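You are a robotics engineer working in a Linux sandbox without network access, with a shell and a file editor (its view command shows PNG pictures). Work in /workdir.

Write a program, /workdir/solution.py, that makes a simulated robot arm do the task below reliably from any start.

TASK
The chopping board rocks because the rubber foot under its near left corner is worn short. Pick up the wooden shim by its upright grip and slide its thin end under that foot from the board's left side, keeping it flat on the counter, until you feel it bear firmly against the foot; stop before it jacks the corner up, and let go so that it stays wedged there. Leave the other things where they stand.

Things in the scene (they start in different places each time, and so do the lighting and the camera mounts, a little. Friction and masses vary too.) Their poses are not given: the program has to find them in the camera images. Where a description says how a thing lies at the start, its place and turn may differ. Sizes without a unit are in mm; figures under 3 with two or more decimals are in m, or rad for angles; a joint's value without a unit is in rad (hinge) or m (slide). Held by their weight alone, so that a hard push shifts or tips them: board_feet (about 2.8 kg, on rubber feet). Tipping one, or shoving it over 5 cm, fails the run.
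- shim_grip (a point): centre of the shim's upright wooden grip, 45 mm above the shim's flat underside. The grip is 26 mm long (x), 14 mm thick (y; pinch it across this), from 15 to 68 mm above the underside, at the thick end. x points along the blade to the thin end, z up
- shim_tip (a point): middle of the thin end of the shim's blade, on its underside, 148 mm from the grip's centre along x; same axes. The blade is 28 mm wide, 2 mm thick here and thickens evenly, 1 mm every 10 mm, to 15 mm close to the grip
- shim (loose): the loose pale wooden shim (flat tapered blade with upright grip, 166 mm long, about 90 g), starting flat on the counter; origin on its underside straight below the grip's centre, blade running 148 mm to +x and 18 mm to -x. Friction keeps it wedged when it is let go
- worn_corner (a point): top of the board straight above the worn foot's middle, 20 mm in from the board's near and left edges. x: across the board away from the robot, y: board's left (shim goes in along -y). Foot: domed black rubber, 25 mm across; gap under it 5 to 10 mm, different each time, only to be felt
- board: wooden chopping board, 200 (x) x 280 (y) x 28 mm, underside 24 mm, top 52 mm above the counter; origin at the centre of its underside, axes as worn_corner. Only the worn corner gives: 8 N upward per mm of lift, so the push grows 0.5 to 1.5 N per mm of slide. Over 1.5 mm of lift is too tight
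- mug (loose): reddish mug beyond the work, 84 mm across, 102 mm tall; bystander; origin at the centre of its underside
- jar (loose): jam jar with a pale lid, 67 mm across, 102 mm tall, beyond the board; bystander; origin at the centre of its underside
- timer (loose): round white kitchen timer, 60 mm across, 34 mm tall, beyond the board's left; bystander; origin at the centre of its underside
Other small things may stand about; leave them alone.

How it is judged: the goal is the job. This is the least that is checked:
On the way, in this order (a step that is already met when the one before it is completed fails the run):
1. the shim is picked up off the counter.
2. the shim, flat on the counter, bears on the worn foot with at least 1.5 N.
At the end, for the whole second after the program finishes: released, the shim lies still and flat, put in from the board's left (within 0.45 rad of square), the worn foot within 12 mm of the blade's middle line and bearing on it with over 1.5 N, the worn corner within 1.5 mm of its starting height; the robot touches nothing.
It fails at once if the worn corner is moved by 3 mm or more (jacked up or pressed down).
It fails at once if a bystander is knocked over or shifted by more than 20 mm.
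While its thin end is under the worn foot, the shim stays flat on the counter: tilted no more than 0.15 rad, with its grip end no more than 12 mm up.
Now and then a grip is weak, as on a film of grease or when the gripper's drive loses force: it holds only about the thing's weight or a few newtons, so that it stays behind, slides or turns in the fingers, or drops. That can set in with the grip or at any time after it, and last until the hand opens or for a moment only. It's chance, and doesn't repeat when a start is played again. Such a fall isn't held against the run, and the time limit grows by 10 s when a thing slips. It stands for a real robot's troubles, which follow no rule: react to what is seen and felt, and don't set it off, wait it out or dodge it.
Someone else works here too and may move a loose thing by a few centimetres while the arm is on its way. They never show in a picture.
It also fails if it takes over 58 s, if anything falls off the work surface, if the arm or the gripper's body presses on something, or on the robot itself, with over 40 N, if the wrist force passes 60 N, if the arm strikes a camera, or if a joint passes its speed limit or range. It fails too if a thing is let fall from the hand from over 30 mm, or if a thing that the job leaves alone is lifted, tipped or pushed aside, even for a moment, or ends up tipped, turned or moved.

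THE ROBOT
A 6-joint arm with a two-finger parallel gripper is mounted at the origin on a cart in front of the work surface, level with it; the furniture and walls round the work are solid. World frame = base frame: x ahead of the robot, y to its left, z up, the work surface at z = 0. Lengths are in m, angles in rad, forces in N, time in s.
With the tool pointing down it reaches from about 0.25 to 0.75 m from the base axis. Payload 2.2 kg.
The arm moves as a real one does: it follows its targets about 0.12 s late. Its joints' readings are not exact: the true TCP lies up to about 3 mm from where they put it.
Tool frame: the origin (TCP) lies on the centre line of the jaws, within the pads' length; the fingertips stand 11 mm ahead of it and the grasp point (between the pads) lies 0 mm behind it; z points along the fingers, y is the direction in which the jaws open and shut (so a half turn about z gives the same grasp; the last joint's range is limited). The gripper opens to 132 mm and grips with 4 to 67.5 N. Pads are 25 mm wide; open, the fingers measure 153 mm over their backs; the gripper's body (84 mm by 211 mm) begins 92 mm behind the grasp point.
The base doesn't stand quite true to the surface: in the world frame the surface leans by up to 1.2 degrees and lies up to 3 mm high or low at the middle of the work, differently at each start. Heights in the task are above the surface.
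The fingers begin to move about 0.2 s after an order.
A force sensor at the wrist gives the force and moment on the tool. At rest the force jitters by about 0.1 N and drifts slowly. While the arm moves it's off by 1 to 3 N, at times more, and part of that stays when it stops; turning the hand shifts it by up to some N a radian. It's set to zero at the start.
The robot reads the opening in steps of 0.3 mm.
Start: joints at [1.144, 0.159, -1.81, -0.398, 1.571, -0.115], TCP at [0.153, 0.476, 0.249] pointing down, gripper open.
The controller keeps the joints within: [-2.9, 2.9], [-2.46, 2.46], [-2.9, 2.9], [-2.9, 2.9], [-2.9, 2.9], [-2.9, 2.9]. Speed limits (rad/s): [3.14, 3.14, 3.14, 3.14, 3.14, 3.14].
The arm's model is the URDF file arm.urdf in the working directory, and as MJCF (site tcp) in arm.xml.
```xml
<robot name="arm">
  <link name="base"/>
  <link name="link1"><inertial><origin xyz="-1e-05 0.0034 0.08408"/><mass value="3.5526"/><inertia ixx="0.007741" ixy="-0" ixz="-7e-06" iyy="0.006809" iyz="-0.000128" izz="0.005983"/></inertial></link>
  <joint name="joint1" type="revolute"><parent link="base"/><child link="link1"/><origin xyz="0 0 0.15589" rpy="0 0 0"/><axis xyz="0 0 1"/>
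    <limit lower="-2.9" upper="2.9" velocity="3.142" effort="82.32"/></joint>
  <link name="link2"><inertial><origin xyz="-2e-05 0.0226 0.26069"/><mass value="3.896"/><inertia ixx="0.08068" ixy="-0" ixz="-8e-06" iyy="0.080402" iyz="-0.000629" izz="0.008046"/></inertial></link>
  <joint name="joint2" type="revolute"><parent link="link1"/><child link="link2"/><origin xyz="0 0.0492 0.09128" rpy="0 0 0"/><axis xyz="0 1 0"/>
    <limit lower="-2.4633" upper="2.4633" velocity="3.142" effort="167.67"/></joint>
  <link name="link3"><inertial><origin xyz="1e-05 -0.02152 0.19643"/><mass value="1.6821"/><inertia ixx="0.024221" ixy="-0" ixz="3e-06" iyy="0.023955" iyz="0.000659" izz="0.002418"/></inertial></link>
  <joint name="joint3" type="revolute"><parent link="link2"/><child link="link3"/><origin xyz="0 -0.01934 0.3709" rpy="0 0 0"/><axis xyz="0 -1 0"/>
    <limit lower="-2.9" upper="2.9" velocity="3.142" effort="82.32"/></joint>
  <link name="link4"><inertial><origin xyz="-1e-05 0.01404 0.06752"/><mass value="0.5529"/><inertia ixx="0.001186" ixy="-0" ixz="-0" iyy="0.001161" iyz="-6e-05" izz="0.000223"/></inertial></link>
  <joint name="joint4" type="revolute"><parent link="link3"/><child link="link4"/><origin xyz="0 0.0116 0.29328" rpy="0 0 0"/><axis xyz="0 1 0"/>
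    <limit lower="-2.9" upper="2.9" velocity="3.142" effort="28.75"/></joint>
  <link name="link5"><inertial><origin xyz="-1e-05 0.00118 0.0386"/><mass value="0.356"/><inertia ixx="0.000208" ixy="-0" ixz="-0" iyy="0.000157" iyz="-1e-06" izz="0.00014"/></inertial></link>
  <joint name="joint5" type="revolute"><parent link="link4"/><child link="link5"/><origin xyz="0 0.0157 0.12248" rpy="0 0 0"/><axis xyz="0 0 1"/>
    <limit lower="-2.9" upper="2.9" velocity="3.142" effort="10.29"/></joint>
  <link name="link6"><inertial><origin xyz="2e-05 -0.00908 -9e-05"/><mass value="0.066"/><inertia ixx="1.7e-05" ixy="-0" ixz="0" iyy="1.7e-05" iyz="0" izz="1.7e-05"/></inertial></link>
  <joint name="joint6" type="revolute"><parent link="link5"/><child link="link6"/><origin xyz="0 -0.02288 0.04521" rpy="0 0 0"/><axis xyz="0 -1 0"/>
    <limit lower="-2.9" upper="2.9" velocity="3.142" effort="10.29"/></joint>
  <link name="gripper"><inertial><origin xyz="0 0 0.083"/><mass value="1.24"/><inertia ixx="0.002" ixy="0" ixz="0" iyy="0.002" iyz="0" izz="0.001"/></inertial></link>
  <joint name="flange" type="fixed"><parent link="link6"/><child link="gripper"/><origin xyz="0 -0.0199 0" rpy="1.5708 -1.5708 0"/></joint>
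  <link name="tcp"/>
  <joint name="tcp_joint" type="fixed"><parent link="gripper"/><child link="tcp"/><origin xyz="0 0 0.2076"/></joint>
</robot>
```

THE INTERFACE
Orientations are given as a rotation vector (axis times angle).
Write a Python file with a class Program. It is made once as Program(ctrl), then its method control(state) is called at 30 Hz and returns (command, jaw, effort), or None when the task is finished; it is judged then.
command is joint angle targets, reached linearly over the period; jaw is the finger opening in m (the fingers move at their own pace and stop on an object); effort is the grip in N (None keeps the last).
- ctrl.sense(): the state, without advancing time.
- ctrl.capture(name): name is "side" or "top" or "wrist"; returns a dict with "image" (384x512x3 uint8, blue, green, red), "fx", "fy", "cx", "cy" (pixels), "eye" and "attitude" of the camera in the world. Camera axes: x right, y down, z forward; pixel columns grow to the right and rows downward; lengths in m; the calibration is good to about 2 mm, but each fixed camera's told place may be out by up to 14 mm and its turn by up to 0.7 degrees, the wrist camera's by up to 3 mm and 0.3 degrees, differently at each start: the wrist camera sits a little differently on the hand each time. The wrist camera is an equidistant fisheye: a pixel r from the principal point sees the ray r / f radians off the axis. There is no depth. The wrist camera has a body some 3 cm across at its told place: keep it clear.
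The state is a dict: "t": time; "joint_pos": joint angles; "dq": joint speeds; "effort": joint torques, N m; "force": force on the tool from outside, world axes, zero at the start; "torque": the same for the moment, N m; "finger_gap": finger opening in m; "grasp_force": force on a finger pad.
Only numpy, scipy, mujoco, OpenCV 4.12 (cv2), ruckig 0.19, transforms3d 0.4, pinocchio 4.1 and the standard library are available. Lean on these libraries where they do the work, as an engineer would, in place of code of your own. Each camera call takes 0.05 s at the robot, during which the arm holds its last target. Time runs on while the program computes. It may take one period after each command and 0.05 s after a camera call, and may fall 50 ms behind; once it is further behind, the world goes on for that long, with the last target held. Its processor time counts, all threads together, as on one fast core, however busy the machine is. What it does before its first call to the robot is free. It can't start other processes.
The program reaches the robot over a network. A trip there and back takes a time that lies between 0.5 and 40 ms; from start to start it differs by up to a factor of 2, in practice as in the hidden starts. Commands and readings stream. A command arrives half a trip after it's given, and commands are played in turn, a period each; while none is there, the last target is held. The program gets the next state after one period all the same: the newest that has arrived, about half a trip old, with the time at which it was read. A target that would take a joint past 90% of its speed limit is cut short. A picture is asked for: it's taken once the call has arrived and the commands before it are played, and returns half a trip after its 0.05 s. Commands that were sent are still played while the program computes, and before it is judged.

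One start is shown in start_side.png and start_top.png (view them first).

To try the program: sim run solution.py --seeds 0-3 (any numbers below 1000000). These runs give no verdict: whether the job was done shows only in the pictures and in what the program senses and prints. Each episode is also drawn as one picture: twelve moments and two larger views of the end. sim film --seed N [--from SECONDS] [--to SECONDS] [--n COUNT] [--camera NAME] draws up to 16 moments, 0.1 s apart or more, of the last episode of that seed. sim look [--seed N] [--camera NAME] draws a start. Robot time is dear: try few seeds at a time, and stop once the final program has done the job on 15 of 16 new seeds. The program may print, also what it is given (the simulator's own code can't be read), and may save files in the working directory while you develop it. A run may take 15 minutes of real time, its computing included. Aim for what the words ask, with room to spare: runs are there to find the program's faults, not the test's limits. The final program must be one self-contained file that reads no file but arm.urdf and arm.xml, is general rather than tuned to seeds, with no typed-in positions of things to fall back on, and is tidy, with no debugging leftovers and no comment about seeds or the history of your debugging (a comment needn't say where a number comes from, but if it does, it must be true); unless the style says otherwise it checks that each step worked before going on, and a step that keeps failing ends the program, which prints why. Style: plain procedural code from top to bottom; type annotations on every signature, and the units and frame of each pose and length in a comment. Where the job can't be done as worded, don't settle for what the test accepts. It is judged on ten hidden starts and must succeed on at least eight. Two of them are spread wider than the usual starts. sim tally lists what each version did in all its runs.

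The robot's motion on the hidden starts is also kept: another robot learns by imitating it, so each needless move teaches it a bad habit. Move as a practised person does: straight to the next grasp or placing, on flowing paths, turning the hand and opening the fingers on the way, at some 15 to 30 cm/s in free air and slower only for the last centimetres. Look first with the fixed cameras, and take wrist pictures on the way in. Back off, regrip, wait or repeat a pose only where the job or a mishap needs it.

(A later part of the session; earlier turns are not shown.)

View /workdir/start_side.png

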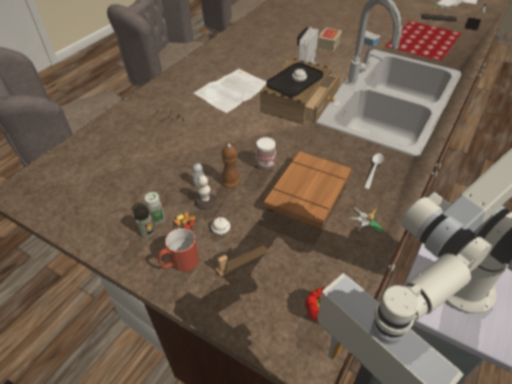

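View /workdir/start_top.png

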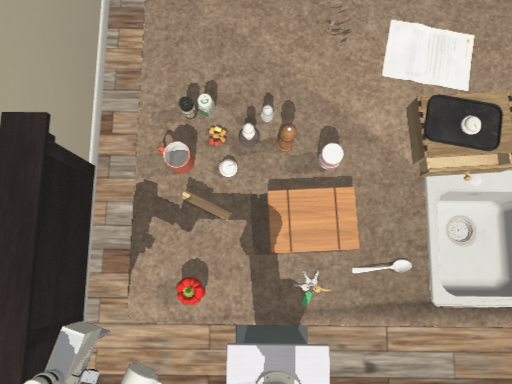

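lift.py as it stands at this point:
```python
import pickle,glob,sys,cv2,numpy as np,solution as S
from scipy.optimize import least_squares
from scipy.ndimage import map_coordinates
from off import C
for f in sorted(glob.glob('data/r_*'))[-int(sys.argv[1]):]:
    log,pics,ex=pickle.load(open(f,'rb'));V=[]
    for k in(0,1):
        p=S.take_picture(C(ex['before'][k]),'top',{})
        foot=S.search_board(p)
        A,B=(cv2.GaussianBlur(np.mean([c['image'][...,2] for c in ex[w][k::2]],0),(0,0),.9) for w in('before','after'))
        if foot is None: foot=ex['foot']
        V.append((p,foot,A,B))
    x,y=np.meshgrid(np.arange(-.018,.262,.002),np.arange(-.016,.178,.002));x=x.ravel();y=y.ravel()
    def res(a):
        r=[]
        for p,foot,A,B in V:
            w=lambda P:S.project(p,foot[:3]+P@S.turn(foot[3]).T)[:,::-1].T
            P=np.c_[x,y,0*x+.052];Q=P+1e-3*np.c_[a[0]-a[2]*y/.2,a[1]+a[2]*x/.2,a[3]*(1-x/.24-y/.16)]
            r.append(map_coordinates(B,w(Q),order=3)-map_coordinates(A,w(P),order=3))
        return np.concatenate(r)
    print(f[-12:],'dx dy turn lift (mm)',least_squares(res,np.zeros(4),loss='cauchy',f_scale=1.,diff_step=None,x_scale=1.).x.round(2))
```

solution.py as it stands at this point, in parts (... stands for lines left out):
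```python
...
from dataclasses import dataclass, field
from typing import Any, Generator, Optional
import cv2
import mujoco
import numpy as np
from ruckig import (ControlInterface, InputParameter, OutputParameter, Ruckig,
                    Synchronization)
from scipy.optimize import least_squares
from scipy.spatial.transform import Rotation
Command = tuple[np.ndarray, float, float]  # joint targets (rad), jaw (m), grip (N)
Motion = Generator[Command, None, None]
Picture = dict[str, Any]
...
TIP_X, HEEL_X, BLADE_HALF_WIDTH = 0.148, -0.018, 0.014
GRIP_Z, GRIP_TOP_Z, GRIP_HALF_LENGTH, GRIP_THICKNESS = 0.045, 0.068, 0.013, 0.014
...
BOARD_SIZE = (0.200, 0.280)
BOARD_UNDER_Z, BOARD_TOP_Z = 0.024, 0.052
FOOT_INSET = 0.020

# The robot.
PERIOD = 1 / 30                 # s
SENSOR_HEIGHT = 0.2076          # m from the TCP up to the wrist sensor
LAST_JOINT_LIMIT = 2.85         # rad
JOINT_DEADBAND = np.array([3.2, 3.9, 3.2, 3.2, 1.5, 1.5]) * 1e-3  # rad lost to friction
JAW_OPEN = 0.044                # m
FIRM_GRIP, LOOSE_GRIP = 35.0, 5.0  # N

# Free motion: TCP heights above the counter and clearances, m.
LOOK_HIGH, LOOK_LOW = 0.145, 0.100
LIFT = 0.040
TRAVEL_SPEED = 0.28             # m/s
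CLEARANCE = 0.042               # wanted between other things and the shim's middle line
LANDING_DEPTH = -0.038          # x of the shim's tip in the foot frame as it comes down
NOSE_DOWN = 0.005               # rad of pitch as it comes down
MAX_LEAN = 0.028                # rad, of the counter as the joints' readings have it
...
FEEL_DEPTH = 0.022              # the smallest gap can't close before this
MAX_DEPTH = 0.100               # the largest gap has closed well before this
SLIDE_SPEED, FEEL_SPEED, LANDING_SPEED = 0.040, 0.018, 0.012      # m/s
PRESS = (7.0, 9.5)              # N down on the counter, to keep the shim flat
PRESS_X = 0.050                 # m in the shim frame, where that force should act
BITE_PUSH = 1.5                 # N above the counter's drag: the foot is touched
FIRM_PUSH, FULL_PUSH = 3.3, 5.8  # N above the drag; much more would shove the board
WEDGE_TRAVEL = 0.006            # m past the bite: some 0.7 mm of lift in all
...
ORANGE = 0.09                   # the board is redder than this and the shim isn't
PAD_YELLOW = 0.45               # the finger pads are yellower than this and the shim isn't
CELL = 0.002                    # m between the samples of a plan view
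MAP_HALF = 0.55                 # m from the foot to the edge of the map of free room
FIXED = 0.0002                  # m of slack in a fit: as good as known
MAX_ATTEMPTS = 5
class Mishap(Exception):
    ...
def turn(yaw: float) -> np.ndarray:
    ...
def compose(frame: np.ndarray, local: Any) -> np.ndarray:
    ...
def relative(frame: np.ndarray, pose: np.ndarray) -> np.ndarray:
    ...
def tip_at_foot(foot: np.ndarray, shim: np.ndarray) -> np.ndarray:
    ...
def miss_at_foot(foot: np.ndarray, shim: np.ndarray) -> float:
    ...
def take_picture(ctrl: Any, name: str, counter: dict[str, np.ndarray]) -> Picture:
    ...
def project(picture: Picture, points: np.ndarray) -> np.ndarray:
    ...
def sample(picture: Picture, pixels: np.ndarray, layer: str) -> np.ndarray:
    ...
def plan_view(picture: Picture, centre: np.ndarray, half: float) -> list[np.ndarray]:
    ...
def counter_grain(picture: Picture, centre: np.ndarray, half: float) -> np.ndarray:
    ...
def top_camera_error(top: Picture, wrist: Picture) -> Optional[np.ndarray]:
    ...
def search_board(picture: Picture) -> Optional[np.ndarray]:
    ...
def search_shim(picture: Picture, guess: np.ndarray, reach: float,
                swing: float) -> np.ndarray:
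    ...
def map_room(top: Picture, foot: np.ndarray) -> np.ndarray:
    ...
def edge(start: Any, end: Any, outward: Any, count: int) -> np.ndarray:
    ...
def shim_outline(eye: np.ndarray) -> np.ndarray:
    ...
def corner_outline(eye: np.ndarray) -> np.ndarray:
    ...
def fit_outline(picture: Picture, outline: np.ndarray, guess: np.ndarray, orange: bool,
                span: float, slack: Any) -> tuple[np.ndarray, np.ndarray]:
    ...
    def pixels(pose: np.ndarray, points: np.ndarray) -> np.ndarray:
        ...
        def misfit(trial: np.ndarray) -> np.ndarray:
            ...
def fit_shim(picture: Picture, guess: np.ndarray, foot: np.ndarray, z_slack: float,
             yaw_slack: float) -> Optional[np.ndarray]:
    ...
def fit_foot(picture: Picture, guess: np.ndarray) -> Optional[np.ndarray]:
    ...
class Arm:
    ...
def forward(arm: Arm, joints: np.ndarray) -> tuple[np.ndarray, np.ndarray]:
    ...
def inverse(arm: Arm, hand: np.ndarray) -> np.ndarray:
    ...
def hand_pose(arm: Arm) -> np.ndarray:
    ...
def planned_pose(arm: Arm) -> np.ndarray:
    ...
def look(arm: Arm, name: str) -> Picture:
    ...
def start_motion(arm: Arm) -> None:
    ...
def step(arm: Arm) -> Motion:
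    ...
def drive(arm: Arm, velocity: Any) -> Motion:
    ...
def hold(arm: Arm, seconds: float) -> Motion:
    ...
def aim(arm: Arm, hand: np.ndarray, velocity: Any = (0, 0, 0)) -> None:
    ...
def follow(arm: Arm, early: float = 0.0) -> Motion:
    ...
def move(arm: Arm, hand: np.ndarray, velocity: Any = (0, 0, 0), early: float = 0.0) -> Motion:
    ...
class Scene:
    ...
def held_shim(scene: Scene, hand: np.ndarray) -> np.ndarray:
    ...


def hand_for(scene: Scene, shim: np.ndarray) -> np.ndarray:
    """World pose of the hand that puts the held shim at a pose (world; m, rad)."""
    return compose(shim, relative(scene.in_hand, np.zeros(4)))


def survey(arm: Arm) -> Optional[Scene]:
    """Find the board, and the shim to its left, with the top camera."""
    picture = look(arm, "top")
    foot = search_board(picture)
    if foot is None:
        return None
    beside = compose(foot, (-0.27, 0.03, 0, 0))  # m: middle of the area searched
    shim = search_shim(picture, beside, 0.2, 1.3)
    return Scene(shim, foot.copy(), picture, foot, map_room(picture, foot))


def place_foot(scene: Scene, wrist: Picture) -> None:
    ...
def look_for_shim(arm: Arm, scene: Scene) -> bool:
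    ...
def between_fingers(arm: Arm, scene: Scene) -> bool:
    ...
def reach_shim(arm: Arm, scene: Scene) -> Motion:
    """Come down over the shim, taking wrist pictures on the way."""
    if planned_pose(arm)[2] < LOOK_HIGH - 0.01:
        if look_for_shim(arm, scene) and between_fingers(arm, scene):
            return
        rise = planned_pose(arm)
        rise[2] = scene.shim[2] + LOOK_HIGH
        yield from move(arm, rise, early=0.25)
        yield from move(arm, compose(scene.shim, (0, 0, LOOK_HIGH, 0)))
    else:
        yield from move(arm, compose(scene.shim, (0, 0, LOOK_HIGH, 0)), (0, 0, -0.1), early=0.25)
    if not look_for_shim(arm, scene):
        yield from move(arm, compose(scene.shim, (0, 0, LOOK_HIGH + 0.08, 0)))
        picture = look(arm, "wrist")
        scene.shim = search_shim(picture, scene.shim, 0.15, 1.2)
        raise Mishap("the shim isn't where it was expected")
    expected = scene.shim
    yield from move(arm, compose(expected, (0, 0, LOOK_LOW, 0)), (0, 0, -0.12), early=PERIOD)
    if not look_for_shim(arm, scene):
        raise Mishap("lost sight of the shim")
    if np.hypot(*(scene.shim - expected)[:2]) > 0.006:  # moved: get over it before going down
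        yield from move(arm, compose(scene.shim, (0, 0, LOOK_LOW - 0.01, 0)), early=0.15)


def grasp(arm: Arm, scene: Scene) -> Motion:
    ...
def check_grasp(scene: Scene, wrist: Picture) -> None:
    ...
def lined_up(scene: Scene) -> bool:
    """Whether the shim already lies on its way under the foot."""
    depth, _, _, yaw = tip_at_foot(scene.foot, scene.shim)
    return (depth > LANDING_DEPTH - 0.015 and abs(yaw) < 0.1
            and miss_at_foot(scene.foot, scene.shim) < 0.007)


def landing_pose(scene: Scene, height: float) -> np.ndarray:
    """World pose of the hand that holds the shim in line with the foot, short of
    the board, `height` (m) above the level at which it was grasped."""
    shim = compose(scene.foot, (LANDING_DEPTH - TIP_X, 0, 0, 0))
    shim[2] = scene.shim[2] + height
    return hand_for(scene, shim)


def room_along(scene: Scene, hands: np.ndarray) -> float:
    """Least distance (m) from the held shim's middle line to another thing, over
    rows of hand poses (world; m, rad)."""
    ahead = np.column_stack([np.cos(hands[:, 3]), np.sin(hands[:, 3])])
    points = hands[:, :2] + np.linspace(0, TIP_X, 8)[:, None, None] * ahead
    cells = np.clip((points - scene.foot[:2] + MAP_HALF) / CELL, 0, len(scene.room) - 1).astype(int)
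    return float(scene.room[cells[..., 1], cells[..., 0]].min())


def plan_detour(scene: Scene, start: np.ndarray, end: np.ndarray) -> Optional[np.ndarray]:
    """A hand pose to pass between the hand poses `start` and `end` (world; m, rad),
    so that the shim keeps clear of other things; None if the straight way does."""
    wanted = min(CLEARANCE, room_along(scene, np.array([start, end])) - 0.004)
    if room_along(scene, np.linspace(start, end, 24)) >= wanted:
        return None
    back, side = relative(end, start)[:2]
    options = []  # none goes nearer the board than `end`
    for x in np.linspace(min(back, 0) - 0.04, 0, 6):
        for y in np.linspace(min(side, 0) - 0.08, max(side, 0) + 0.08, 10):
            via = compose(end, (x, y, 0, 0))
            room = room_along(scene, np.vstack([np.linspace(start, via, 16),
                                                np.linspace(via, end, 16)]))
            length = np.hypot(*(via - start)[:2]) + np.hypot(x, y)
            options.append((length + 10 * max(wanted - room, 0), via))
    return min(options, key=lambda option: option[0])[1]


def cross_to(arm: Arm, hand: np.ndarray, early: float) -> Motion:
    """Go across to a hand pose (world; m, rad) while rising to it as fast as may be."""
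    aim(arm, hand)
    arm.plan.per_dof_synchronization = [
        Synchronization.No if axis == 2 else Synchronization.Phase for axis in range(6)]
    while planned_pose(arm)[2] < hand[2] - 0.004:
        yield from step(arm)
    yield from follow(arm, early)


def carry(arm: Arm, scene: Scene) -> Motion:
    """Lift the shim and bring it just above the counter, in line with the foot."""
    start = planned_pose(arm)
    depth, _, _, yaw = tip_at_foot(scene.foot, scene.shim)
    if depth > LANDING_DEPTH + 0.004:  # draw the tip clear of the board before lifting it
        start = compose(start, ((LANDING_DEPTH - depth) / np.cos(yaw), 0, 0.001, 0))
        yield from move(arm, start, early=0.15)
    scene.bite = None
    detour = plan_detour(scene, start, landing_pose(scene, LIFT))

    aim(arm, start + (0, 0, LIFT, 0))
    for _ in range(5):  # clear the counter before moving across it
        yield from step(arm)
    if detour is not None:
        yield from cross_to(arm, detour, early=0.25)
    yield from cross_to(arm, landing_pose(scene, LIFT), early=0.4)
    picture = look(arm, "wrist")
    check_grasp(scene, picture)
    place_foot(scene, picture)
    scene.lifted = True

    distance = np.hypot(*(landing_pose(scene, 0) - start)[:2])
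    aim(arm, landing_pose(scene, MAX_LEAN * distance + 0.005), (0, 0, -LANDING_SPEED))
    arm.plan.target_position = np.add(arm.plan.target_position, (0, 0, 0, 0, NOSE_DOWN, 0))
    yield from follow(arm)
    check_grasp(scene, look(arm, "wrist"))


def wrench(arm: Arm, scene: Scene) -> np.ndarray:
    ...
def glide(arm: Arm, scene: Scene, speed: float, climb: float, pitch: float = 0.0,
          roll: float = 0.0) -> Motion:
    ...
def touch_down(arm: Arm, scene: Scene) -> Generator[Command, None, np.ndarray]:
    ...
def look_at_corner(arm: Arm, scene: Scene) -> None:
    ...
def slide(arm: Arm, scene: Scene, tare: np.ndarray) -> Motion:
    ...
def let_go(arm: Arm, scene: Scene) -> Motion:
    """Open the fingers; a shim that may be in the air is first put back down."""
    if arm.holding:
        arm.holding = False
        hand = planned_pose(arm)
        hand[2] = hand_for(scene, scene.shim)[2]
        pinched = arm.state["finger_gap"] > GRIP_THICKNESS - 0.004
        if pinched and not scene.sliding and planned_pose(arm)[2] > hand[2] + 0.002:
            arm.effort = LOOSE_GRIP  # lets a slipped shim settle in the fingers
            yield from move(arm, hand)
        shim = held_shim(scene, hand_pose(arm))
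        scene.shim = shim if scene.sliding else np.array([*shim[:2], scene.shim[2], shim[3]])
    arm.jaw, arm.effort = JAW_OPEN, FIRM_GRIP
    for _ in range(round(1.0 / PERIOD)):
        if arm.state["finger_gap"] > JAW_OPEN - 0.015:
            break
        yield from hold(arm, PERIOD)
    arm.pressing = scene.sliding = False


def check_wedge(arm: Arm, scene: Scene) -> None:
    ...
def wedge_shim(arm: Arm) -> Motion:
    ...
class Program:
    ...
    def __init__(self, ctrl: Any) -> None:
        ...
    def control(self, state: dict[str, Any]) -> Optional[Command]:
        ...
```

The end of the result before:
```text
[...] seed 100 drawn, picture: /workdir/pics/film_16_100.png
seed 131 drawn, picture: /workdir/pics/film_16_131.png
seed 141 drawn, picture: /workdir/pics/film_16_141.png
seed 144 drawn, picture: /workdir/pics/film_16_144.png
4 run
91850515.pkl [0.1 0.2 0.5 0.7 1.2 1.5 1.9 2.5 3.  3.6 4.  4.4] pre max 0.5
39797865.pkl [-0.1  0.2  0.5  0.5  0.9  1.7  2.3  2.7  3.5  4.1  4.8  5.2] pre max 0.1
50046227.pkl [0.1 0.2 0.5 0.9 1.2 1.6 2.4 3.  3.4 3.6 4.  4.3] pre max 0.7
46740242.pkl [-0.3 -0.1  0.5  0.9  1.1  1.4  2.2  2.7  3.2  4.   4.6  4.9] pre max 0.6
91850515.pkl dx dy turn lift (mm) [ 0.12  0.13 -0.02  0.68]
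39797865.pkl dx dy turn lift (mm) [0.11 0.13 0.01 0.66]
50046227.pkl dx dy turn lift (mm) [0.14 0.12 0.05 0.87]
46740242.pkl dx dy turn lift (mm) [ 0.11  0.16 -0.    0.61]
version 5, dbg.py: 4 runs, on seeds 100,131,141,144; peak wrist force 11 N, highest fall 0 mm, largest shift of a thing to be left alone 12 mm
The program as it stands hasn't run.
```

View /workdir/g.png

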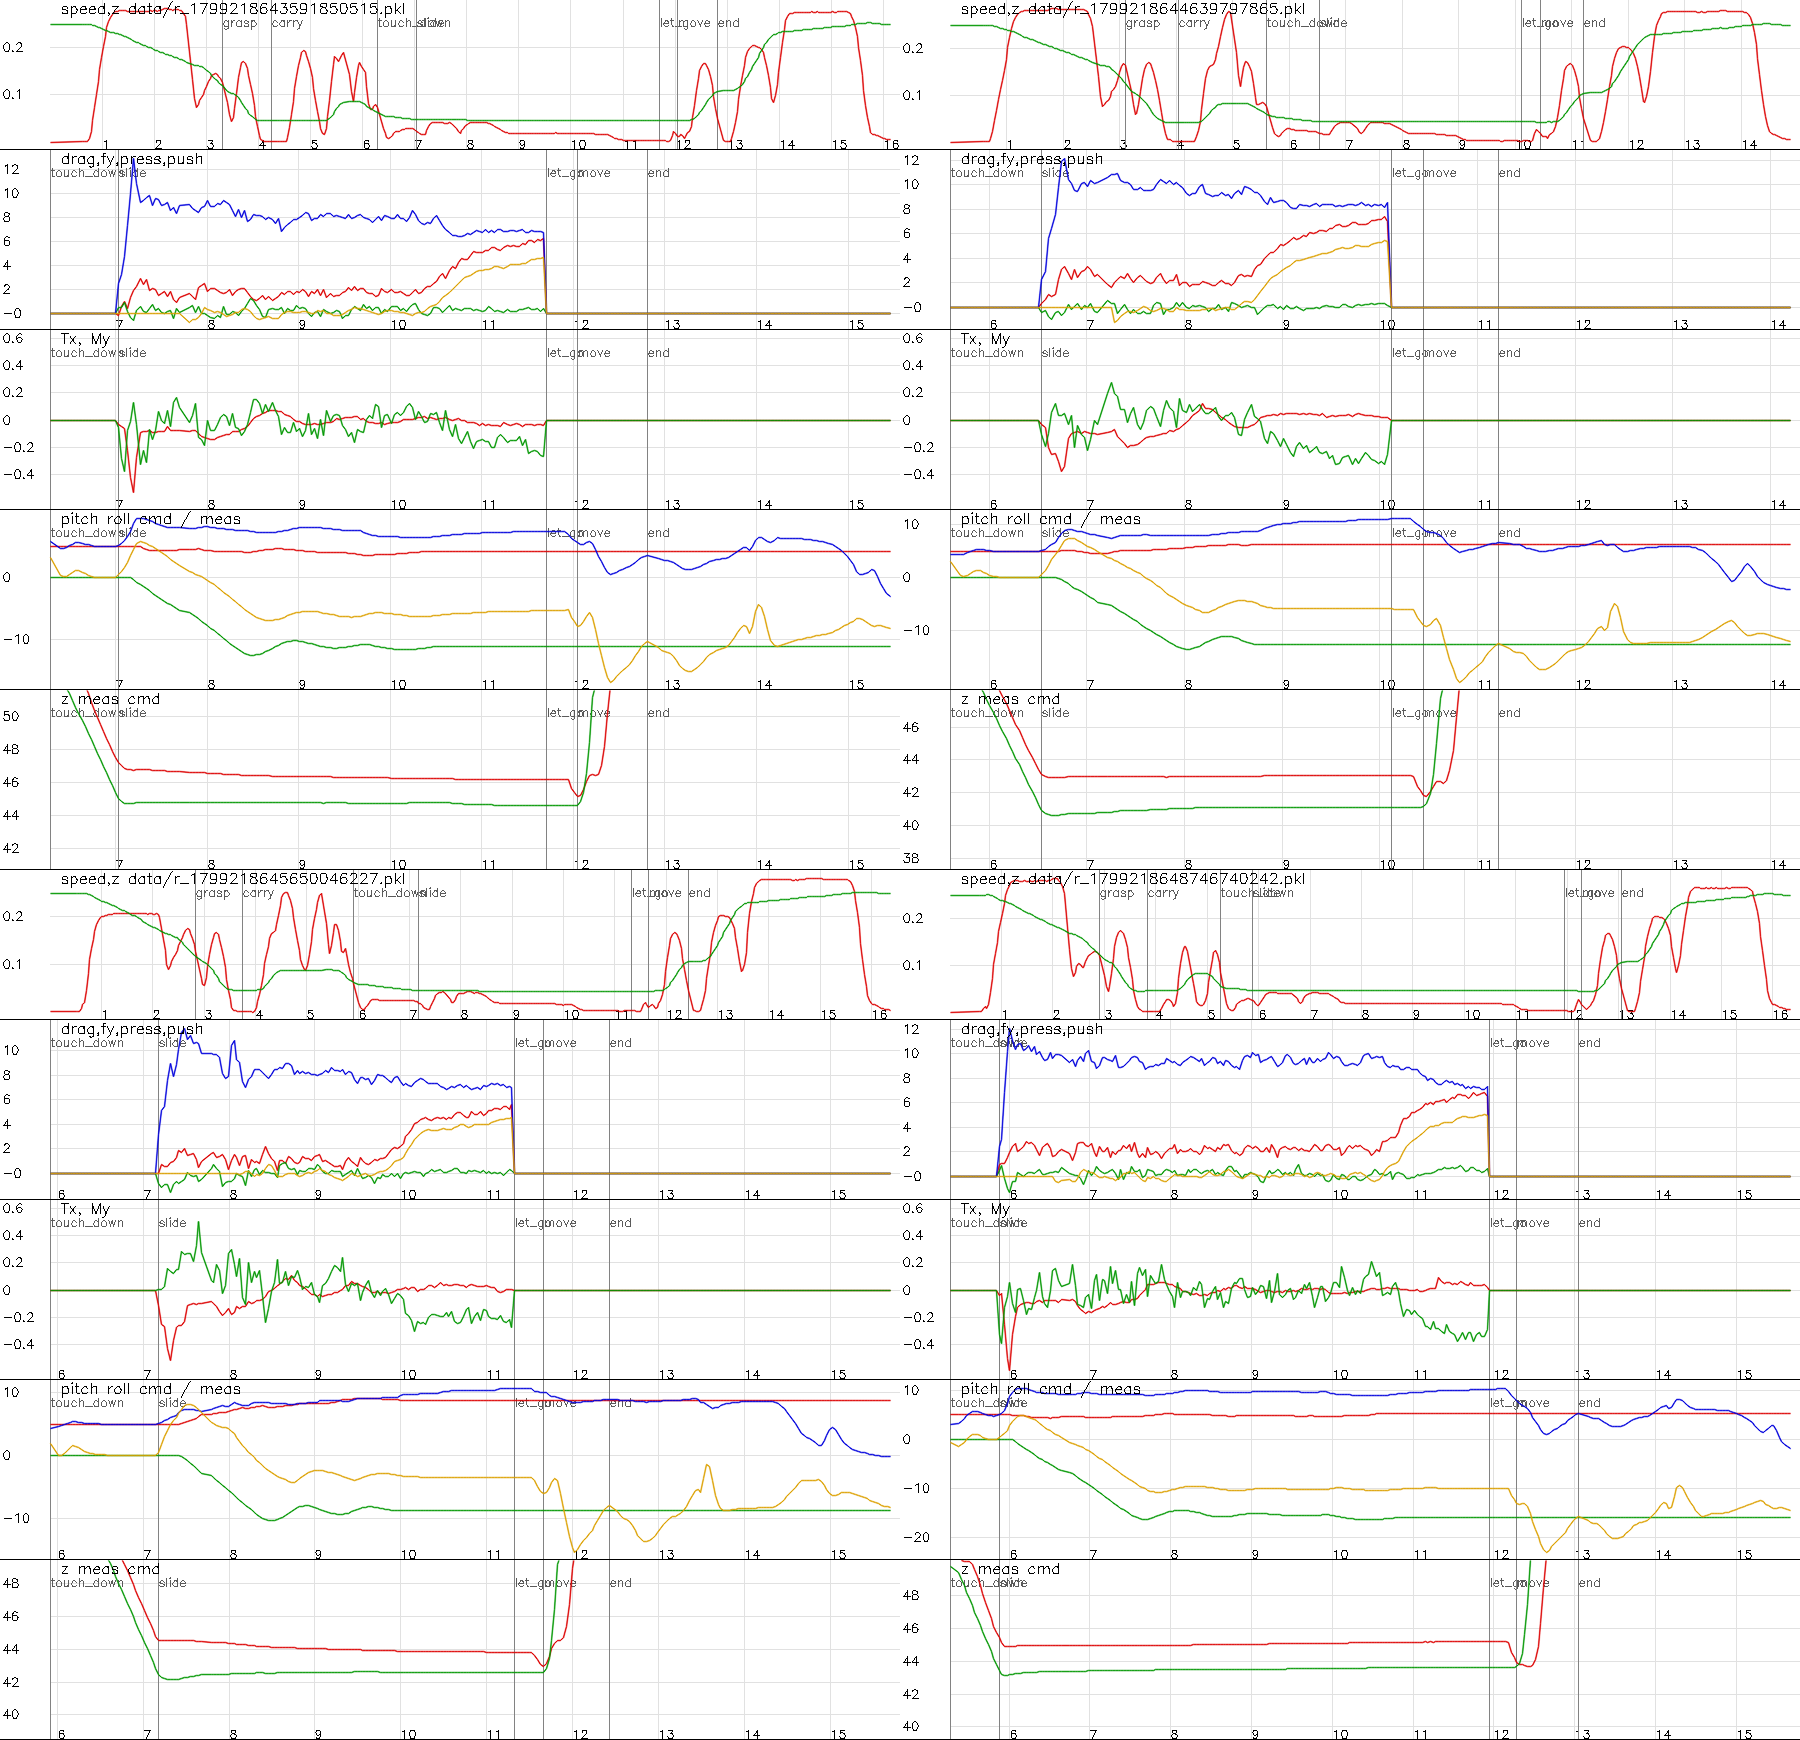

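```bash
cd /workdir; cat > df.py <<'E'
import pickle,glob,cv2,numpy as np
o=[]
for f in sorted(glob.glob('data/r_*'))[-4:]:
    log,pics,ex=pickle.load(open(f,'rb'));a,b=ex['before'][1]['image'],ex['after'][1]['image']
    o.append(cv2.resize(np.clip(128+(b.astype(int)-a),0,255).astype(np.uint8)[100:330,110:360],None,fx=2,fy=2))
cv2.imwrite('a.png',np.hstack(o))
E
python3 df.py
```

View /workdir/a.png

View /workdir/w0.png

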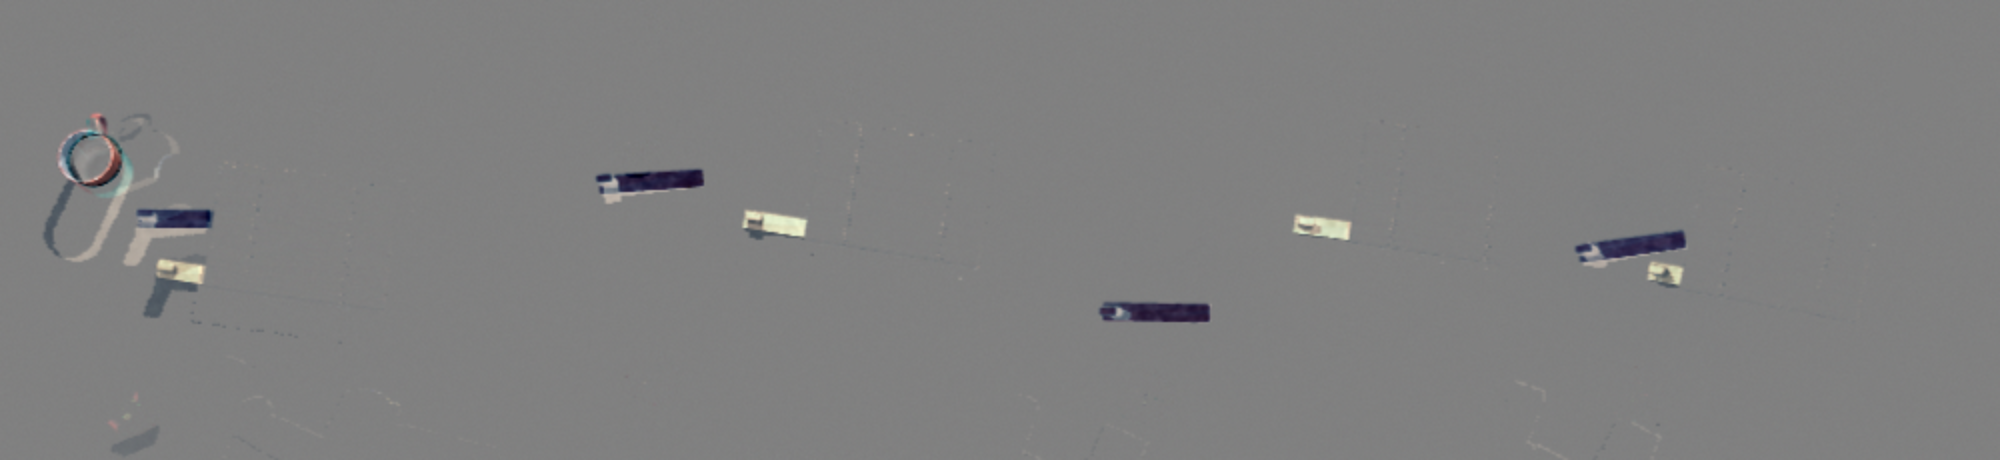

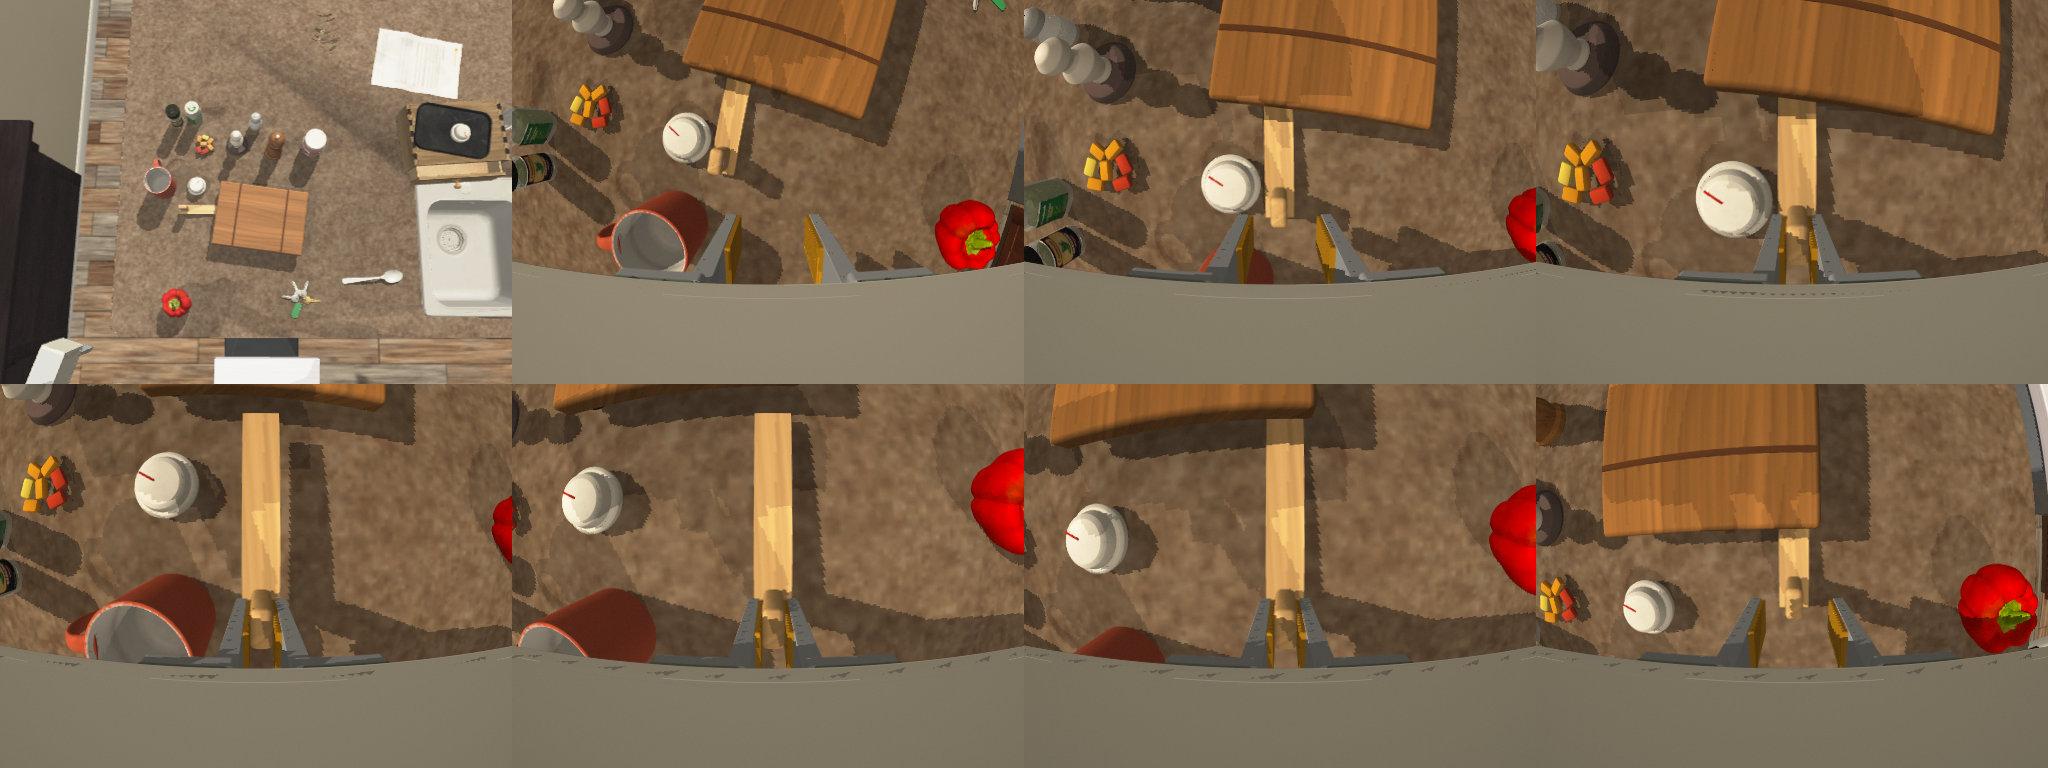

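```bash
cd /workdir; python3 - <<'E'
exec(open('ed.py').read())
i=s.index("def room_along");j=s.index("def plan_detour");s=s[:i]+s[j:]
rep("def survey",'''def room_along(scene: Scene, poses: np.ndarray, length: float = TIP_X) -> float:
    """Least distance (m) to another thing from the first `length` (m) of the
    shim's middle line, over rows of shim or hand poses (world; m, rad)."""
    ahead = np.column_stack([np.cos(poses[:, 3]), np.sin(poses[:, 3])])
    points = poses[:, :2] + np.linspace(0, length, 8)[:, None, None] * ahead
    cells = (points - scene.foot[:2] + MAP_HALF) / CELL
    cells = np.clip(cells, 0, len(scene.room) - 1).astype(int)
    return float(scene.room[cells[..., 1], cells[..., 0]].min())


def survey''')
rep("    expected = scene.shim\n","""    expected = scene.shim
    room = room_along(scene, np.array([expected]), 0.0)
    arm.jaw = np.clip(2 * (room - 0.018), JAW_NARROW, JAW_OPEN)  # keep the fingers' backs clear
""")
rep("JAW_OPEN = 0.044                # m","JAW_OPEN, JAW_NARROW = 0.044, 0.030  # m")
rep("> JAW_OPEN - 0.015","> JAW_NARROW - 0.002")
rep("def cross_to",'''def drawn_back(scene: Scene, start: np.ndarray) -> np.ndarray:
    """World pose of the hand once it has slid the shim's tip clear of the board
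    from the hand pose `start`; between the feet it may veer away from other things."""
    depth, side, _, yaw = tip_at_foot(scene.foot, scene.shim)
    straight = compose(start, ((LANDING_DEPTH - depth) / np.cos(yaw), 0, 0.001, 0))
    low, high = 0.035, BOARD_SIZE[0] - 2 * FOOT_INSET - 0.035  # m, y in the foot frame
    if not low < side < high:
        return straight
    left = np.append(turn(scene.foot[3])[:, 1], 0)
    ends = [straight + left * (np.clip(side + veer, low, high) - side)
            for veer in (0, -0.02, 0.02, -0.04, 0.04, -0.06, 0.06)]
    return max(ends, key=lambda end: min(room_along(scene, end[None]), CLEARANCE + 0.01))


def cross_to''')
block("    depth, _, _, yaw = tip_at_foot(scene.foot, scene.shim)\n    if depth > LANDING_DEPTH + 0.004","        yield from move(arm, start, early","""    if tip_at_foot(scene.foot, scene.shim)[0] > LANDING_DEPTH + 0.004:
        start = drawn_back(scene, start)
""")
save()
E
cat > inject.py <<'E'

_P2=Program
class Program(_P2):
    t0=None;done=False;n=0
    def control(s,st):
        r=super().control(st)
        if r is None or s.done: return r
        ph=LOG[-1]['ph'];s.n+=ph=='carry'
        if s.t0 is None and TRIG(s,ph): s.t0=st['t'];print('inject at',s.t0)
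        if s.t0 is not None:
            if r[1]>.02 or st['t']-s.t0>DUR: s.done=True;return r
            return r[0],JAW,EFF
        return r
E
mk(){ (cat solution.py liftprobe.py harness.py inject.py; echo "TRIG=lambda s,ph:$2;DUR=$3;JAW=$4;EFF=$5") > inj_$1.py; }
mk a "s.n>1" 0.55 0.0155 35; mk b "s.n>24" 0.25 0.017 35; mk c "s.n>20" 0.03 0.0135 35; mk d "s.sc.bite is not None" 9 0.0146 35
sim run inj_a.py --seeds 141; sim run inj_b.py --seeds 7; sim run inj_d.py --seeds 6;mk c "s.n>12" 9 0 4; sim run inj_c.py --seeds 8; python3 pr.py 4; python3 lift.py 4; python3 df.py; sim tally | tail -5
```

View /workdir/g.png

```text
seed 141: ran (24.47 s, 0.05 s of it while the program computed)
  peaks (forces smoothed over 0.04 s; joint_speed as a share of its limit): {'wrist_N': 10.46, 'joint_speed': 0.45}; upsets: ['shim was moved 33 mm at 2.2 s']
  printed:
    inject at 4.2917
    At 5.2 s: the shim came out of the fingers.
    At 13.7 s: the fingers slide down the grip.
    Done: the shim is wedged, with 4.6 N of push at the foot.
    data/r_1799218759976869100.pkl mu 0.26 bite 56.8 end 62.8 miss 2.3 yaw 0.003 seen depth 66.8 foot [ 0.5077  0.1513 -0.0047 -1.7024] start [ 0.6275  0.2426  0.     -1.5524] prior err [array([ 2.1826, -2.5683])] pics 14 mingrasp 0 inhand [ 0.0006 -0.0011 -0.0454  0.0058]
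seed 141 drawn, picture: /workdir/pics/film_17_141.png
1 run
seed 7: ran (19.11 s)
  peaks (forces smoothed over 0.04 s; joint_speed as a share of its limit): {'wrist_N': 2.51, 'joint_speed': 0.52}
  printed:
    inject at 4.725
    At 5.1 s: the shim slipped in the fingers.
    At 8.3 s: the shim isn't where it was expected.
    At 10.0 s: the shim isn't where it was expected.
    At 11.6 s: the shim isn't where it was expected.
    At 13.2 s: the shim isn't where it was expected.
    Stopped: the shim isn't wedged after 5 attempts.
seed 7 drawn, picture: /workdir/pics/film_18_7.png
1 run
seed 6: ran (31.01 s)
  peaks (forces smoothed over 0.04 s; joint_speed as a share of its limit): {'wrist_N': 10.11, 'joint_speed': 0.39}
  printed:
    At 7.3 s: the fingers slide down the grip.
    inject at 12.7083
    At 13.6 s: the grip is too weak to press the shim down.
    At 16.2 s: the shim slipped in the fingers.
    Done: the shim is wedged, with 4.4 N of push at the foot.
    data/r_1799218858545596042.pkl mu 0.24 bite 85.5 end 91.5 miss 2.5 yaw -0.035 seen depth 92.9 foot [ 0.431   0.0347  0.0068 -1.6142] start [ 0.5638  0.2779  0.     -1.4142] prior err [array([0.0257, 1.0257])] pics 15 mingrasp 0 inhand [-0.     -0.0013 -0.0453  0.006 ]
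seed 6 drawn, picture: /workdir/pics/film_19_6.png
1 run
seed 8: ran (24.96 s)
  peaks (forces smoothed over 0.04 s; joint_speed as a share of its limit): {'wrist_N': 12.66, 'joint_speed': 0.53}; upsets: ['shim was moved 16 mm at 2.2 s']
  printed:
    inject at 4.4083
    At 4.5 s: the shim slipped in the fingers.
    At 7.0 s: the shim slipped in the fingers.
    Done: the shim is wedged, with 4.4 N of push at the foot.
    data/r_1799218919343715658.pkl mu 0.23 bite 78.6 end 84.6 miss 2.1 yaw 0.004 seen depth 86.0 foot [ 0.4754  0.1134  0.0011 -1.4711] start [ 0.5211  0.3389  0.     -2.0211] prior err [array([ 1.3016, -0.6874])] pics 16 mingrasp 2 inhand [ 0.0007  0.001  -0.0456 -0.0036]
seed 8 drawn, picture: /workdir/pics/film_20_8.png
1 run
76869100.pkl dx dy turn lift (mm) [ 0.12  0.14 -0.02  0.74]
31614487.pkl dx dy turn lift (mm) [-0.01 -0.01 -0.02 -0.22]
45596042.pkl dx dy turn lift (mm) [0.13 0.13 0.02 0.99]
43715658.pkl dx dy turn lift (mm) [0.17 0.14 0.04 0.61]
version 6, inj_a.py: 1 runs, on seeds 141; peak wrist force 10 N, highest fall 0 mm, largest shift of a thing to be left alone 25 mm
version 7, inj_b.py: 1 runs, on seeds 7; peak wrist force 2 N, highest fall 27 mm, largest shift of a thing to be left alone 0 mm
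version 8, inj_d.py: 1 runs, on seeds 6; peak wrist force 10 N, highest fall 0 mm, largest shift of a thing to be left alone 0 mm
version 9, inj_c.py: 1 runs, on seeds 8; peak wrist force 13 N, highest fall 0 mm, largest shift of a thing to be left alone 0 mm
The program as it stands hasn't run.
Traceback (most recent call last):
  File "/workdir/pr.py", line 11, in <module>
    i0=min(i for i,l in enumerate(log) if l['ph']=='touch_down');L=log[i0:-20];t=t[i0:-20];P=P[i0:-20]
ValueError: min() iterable argument is empty
```

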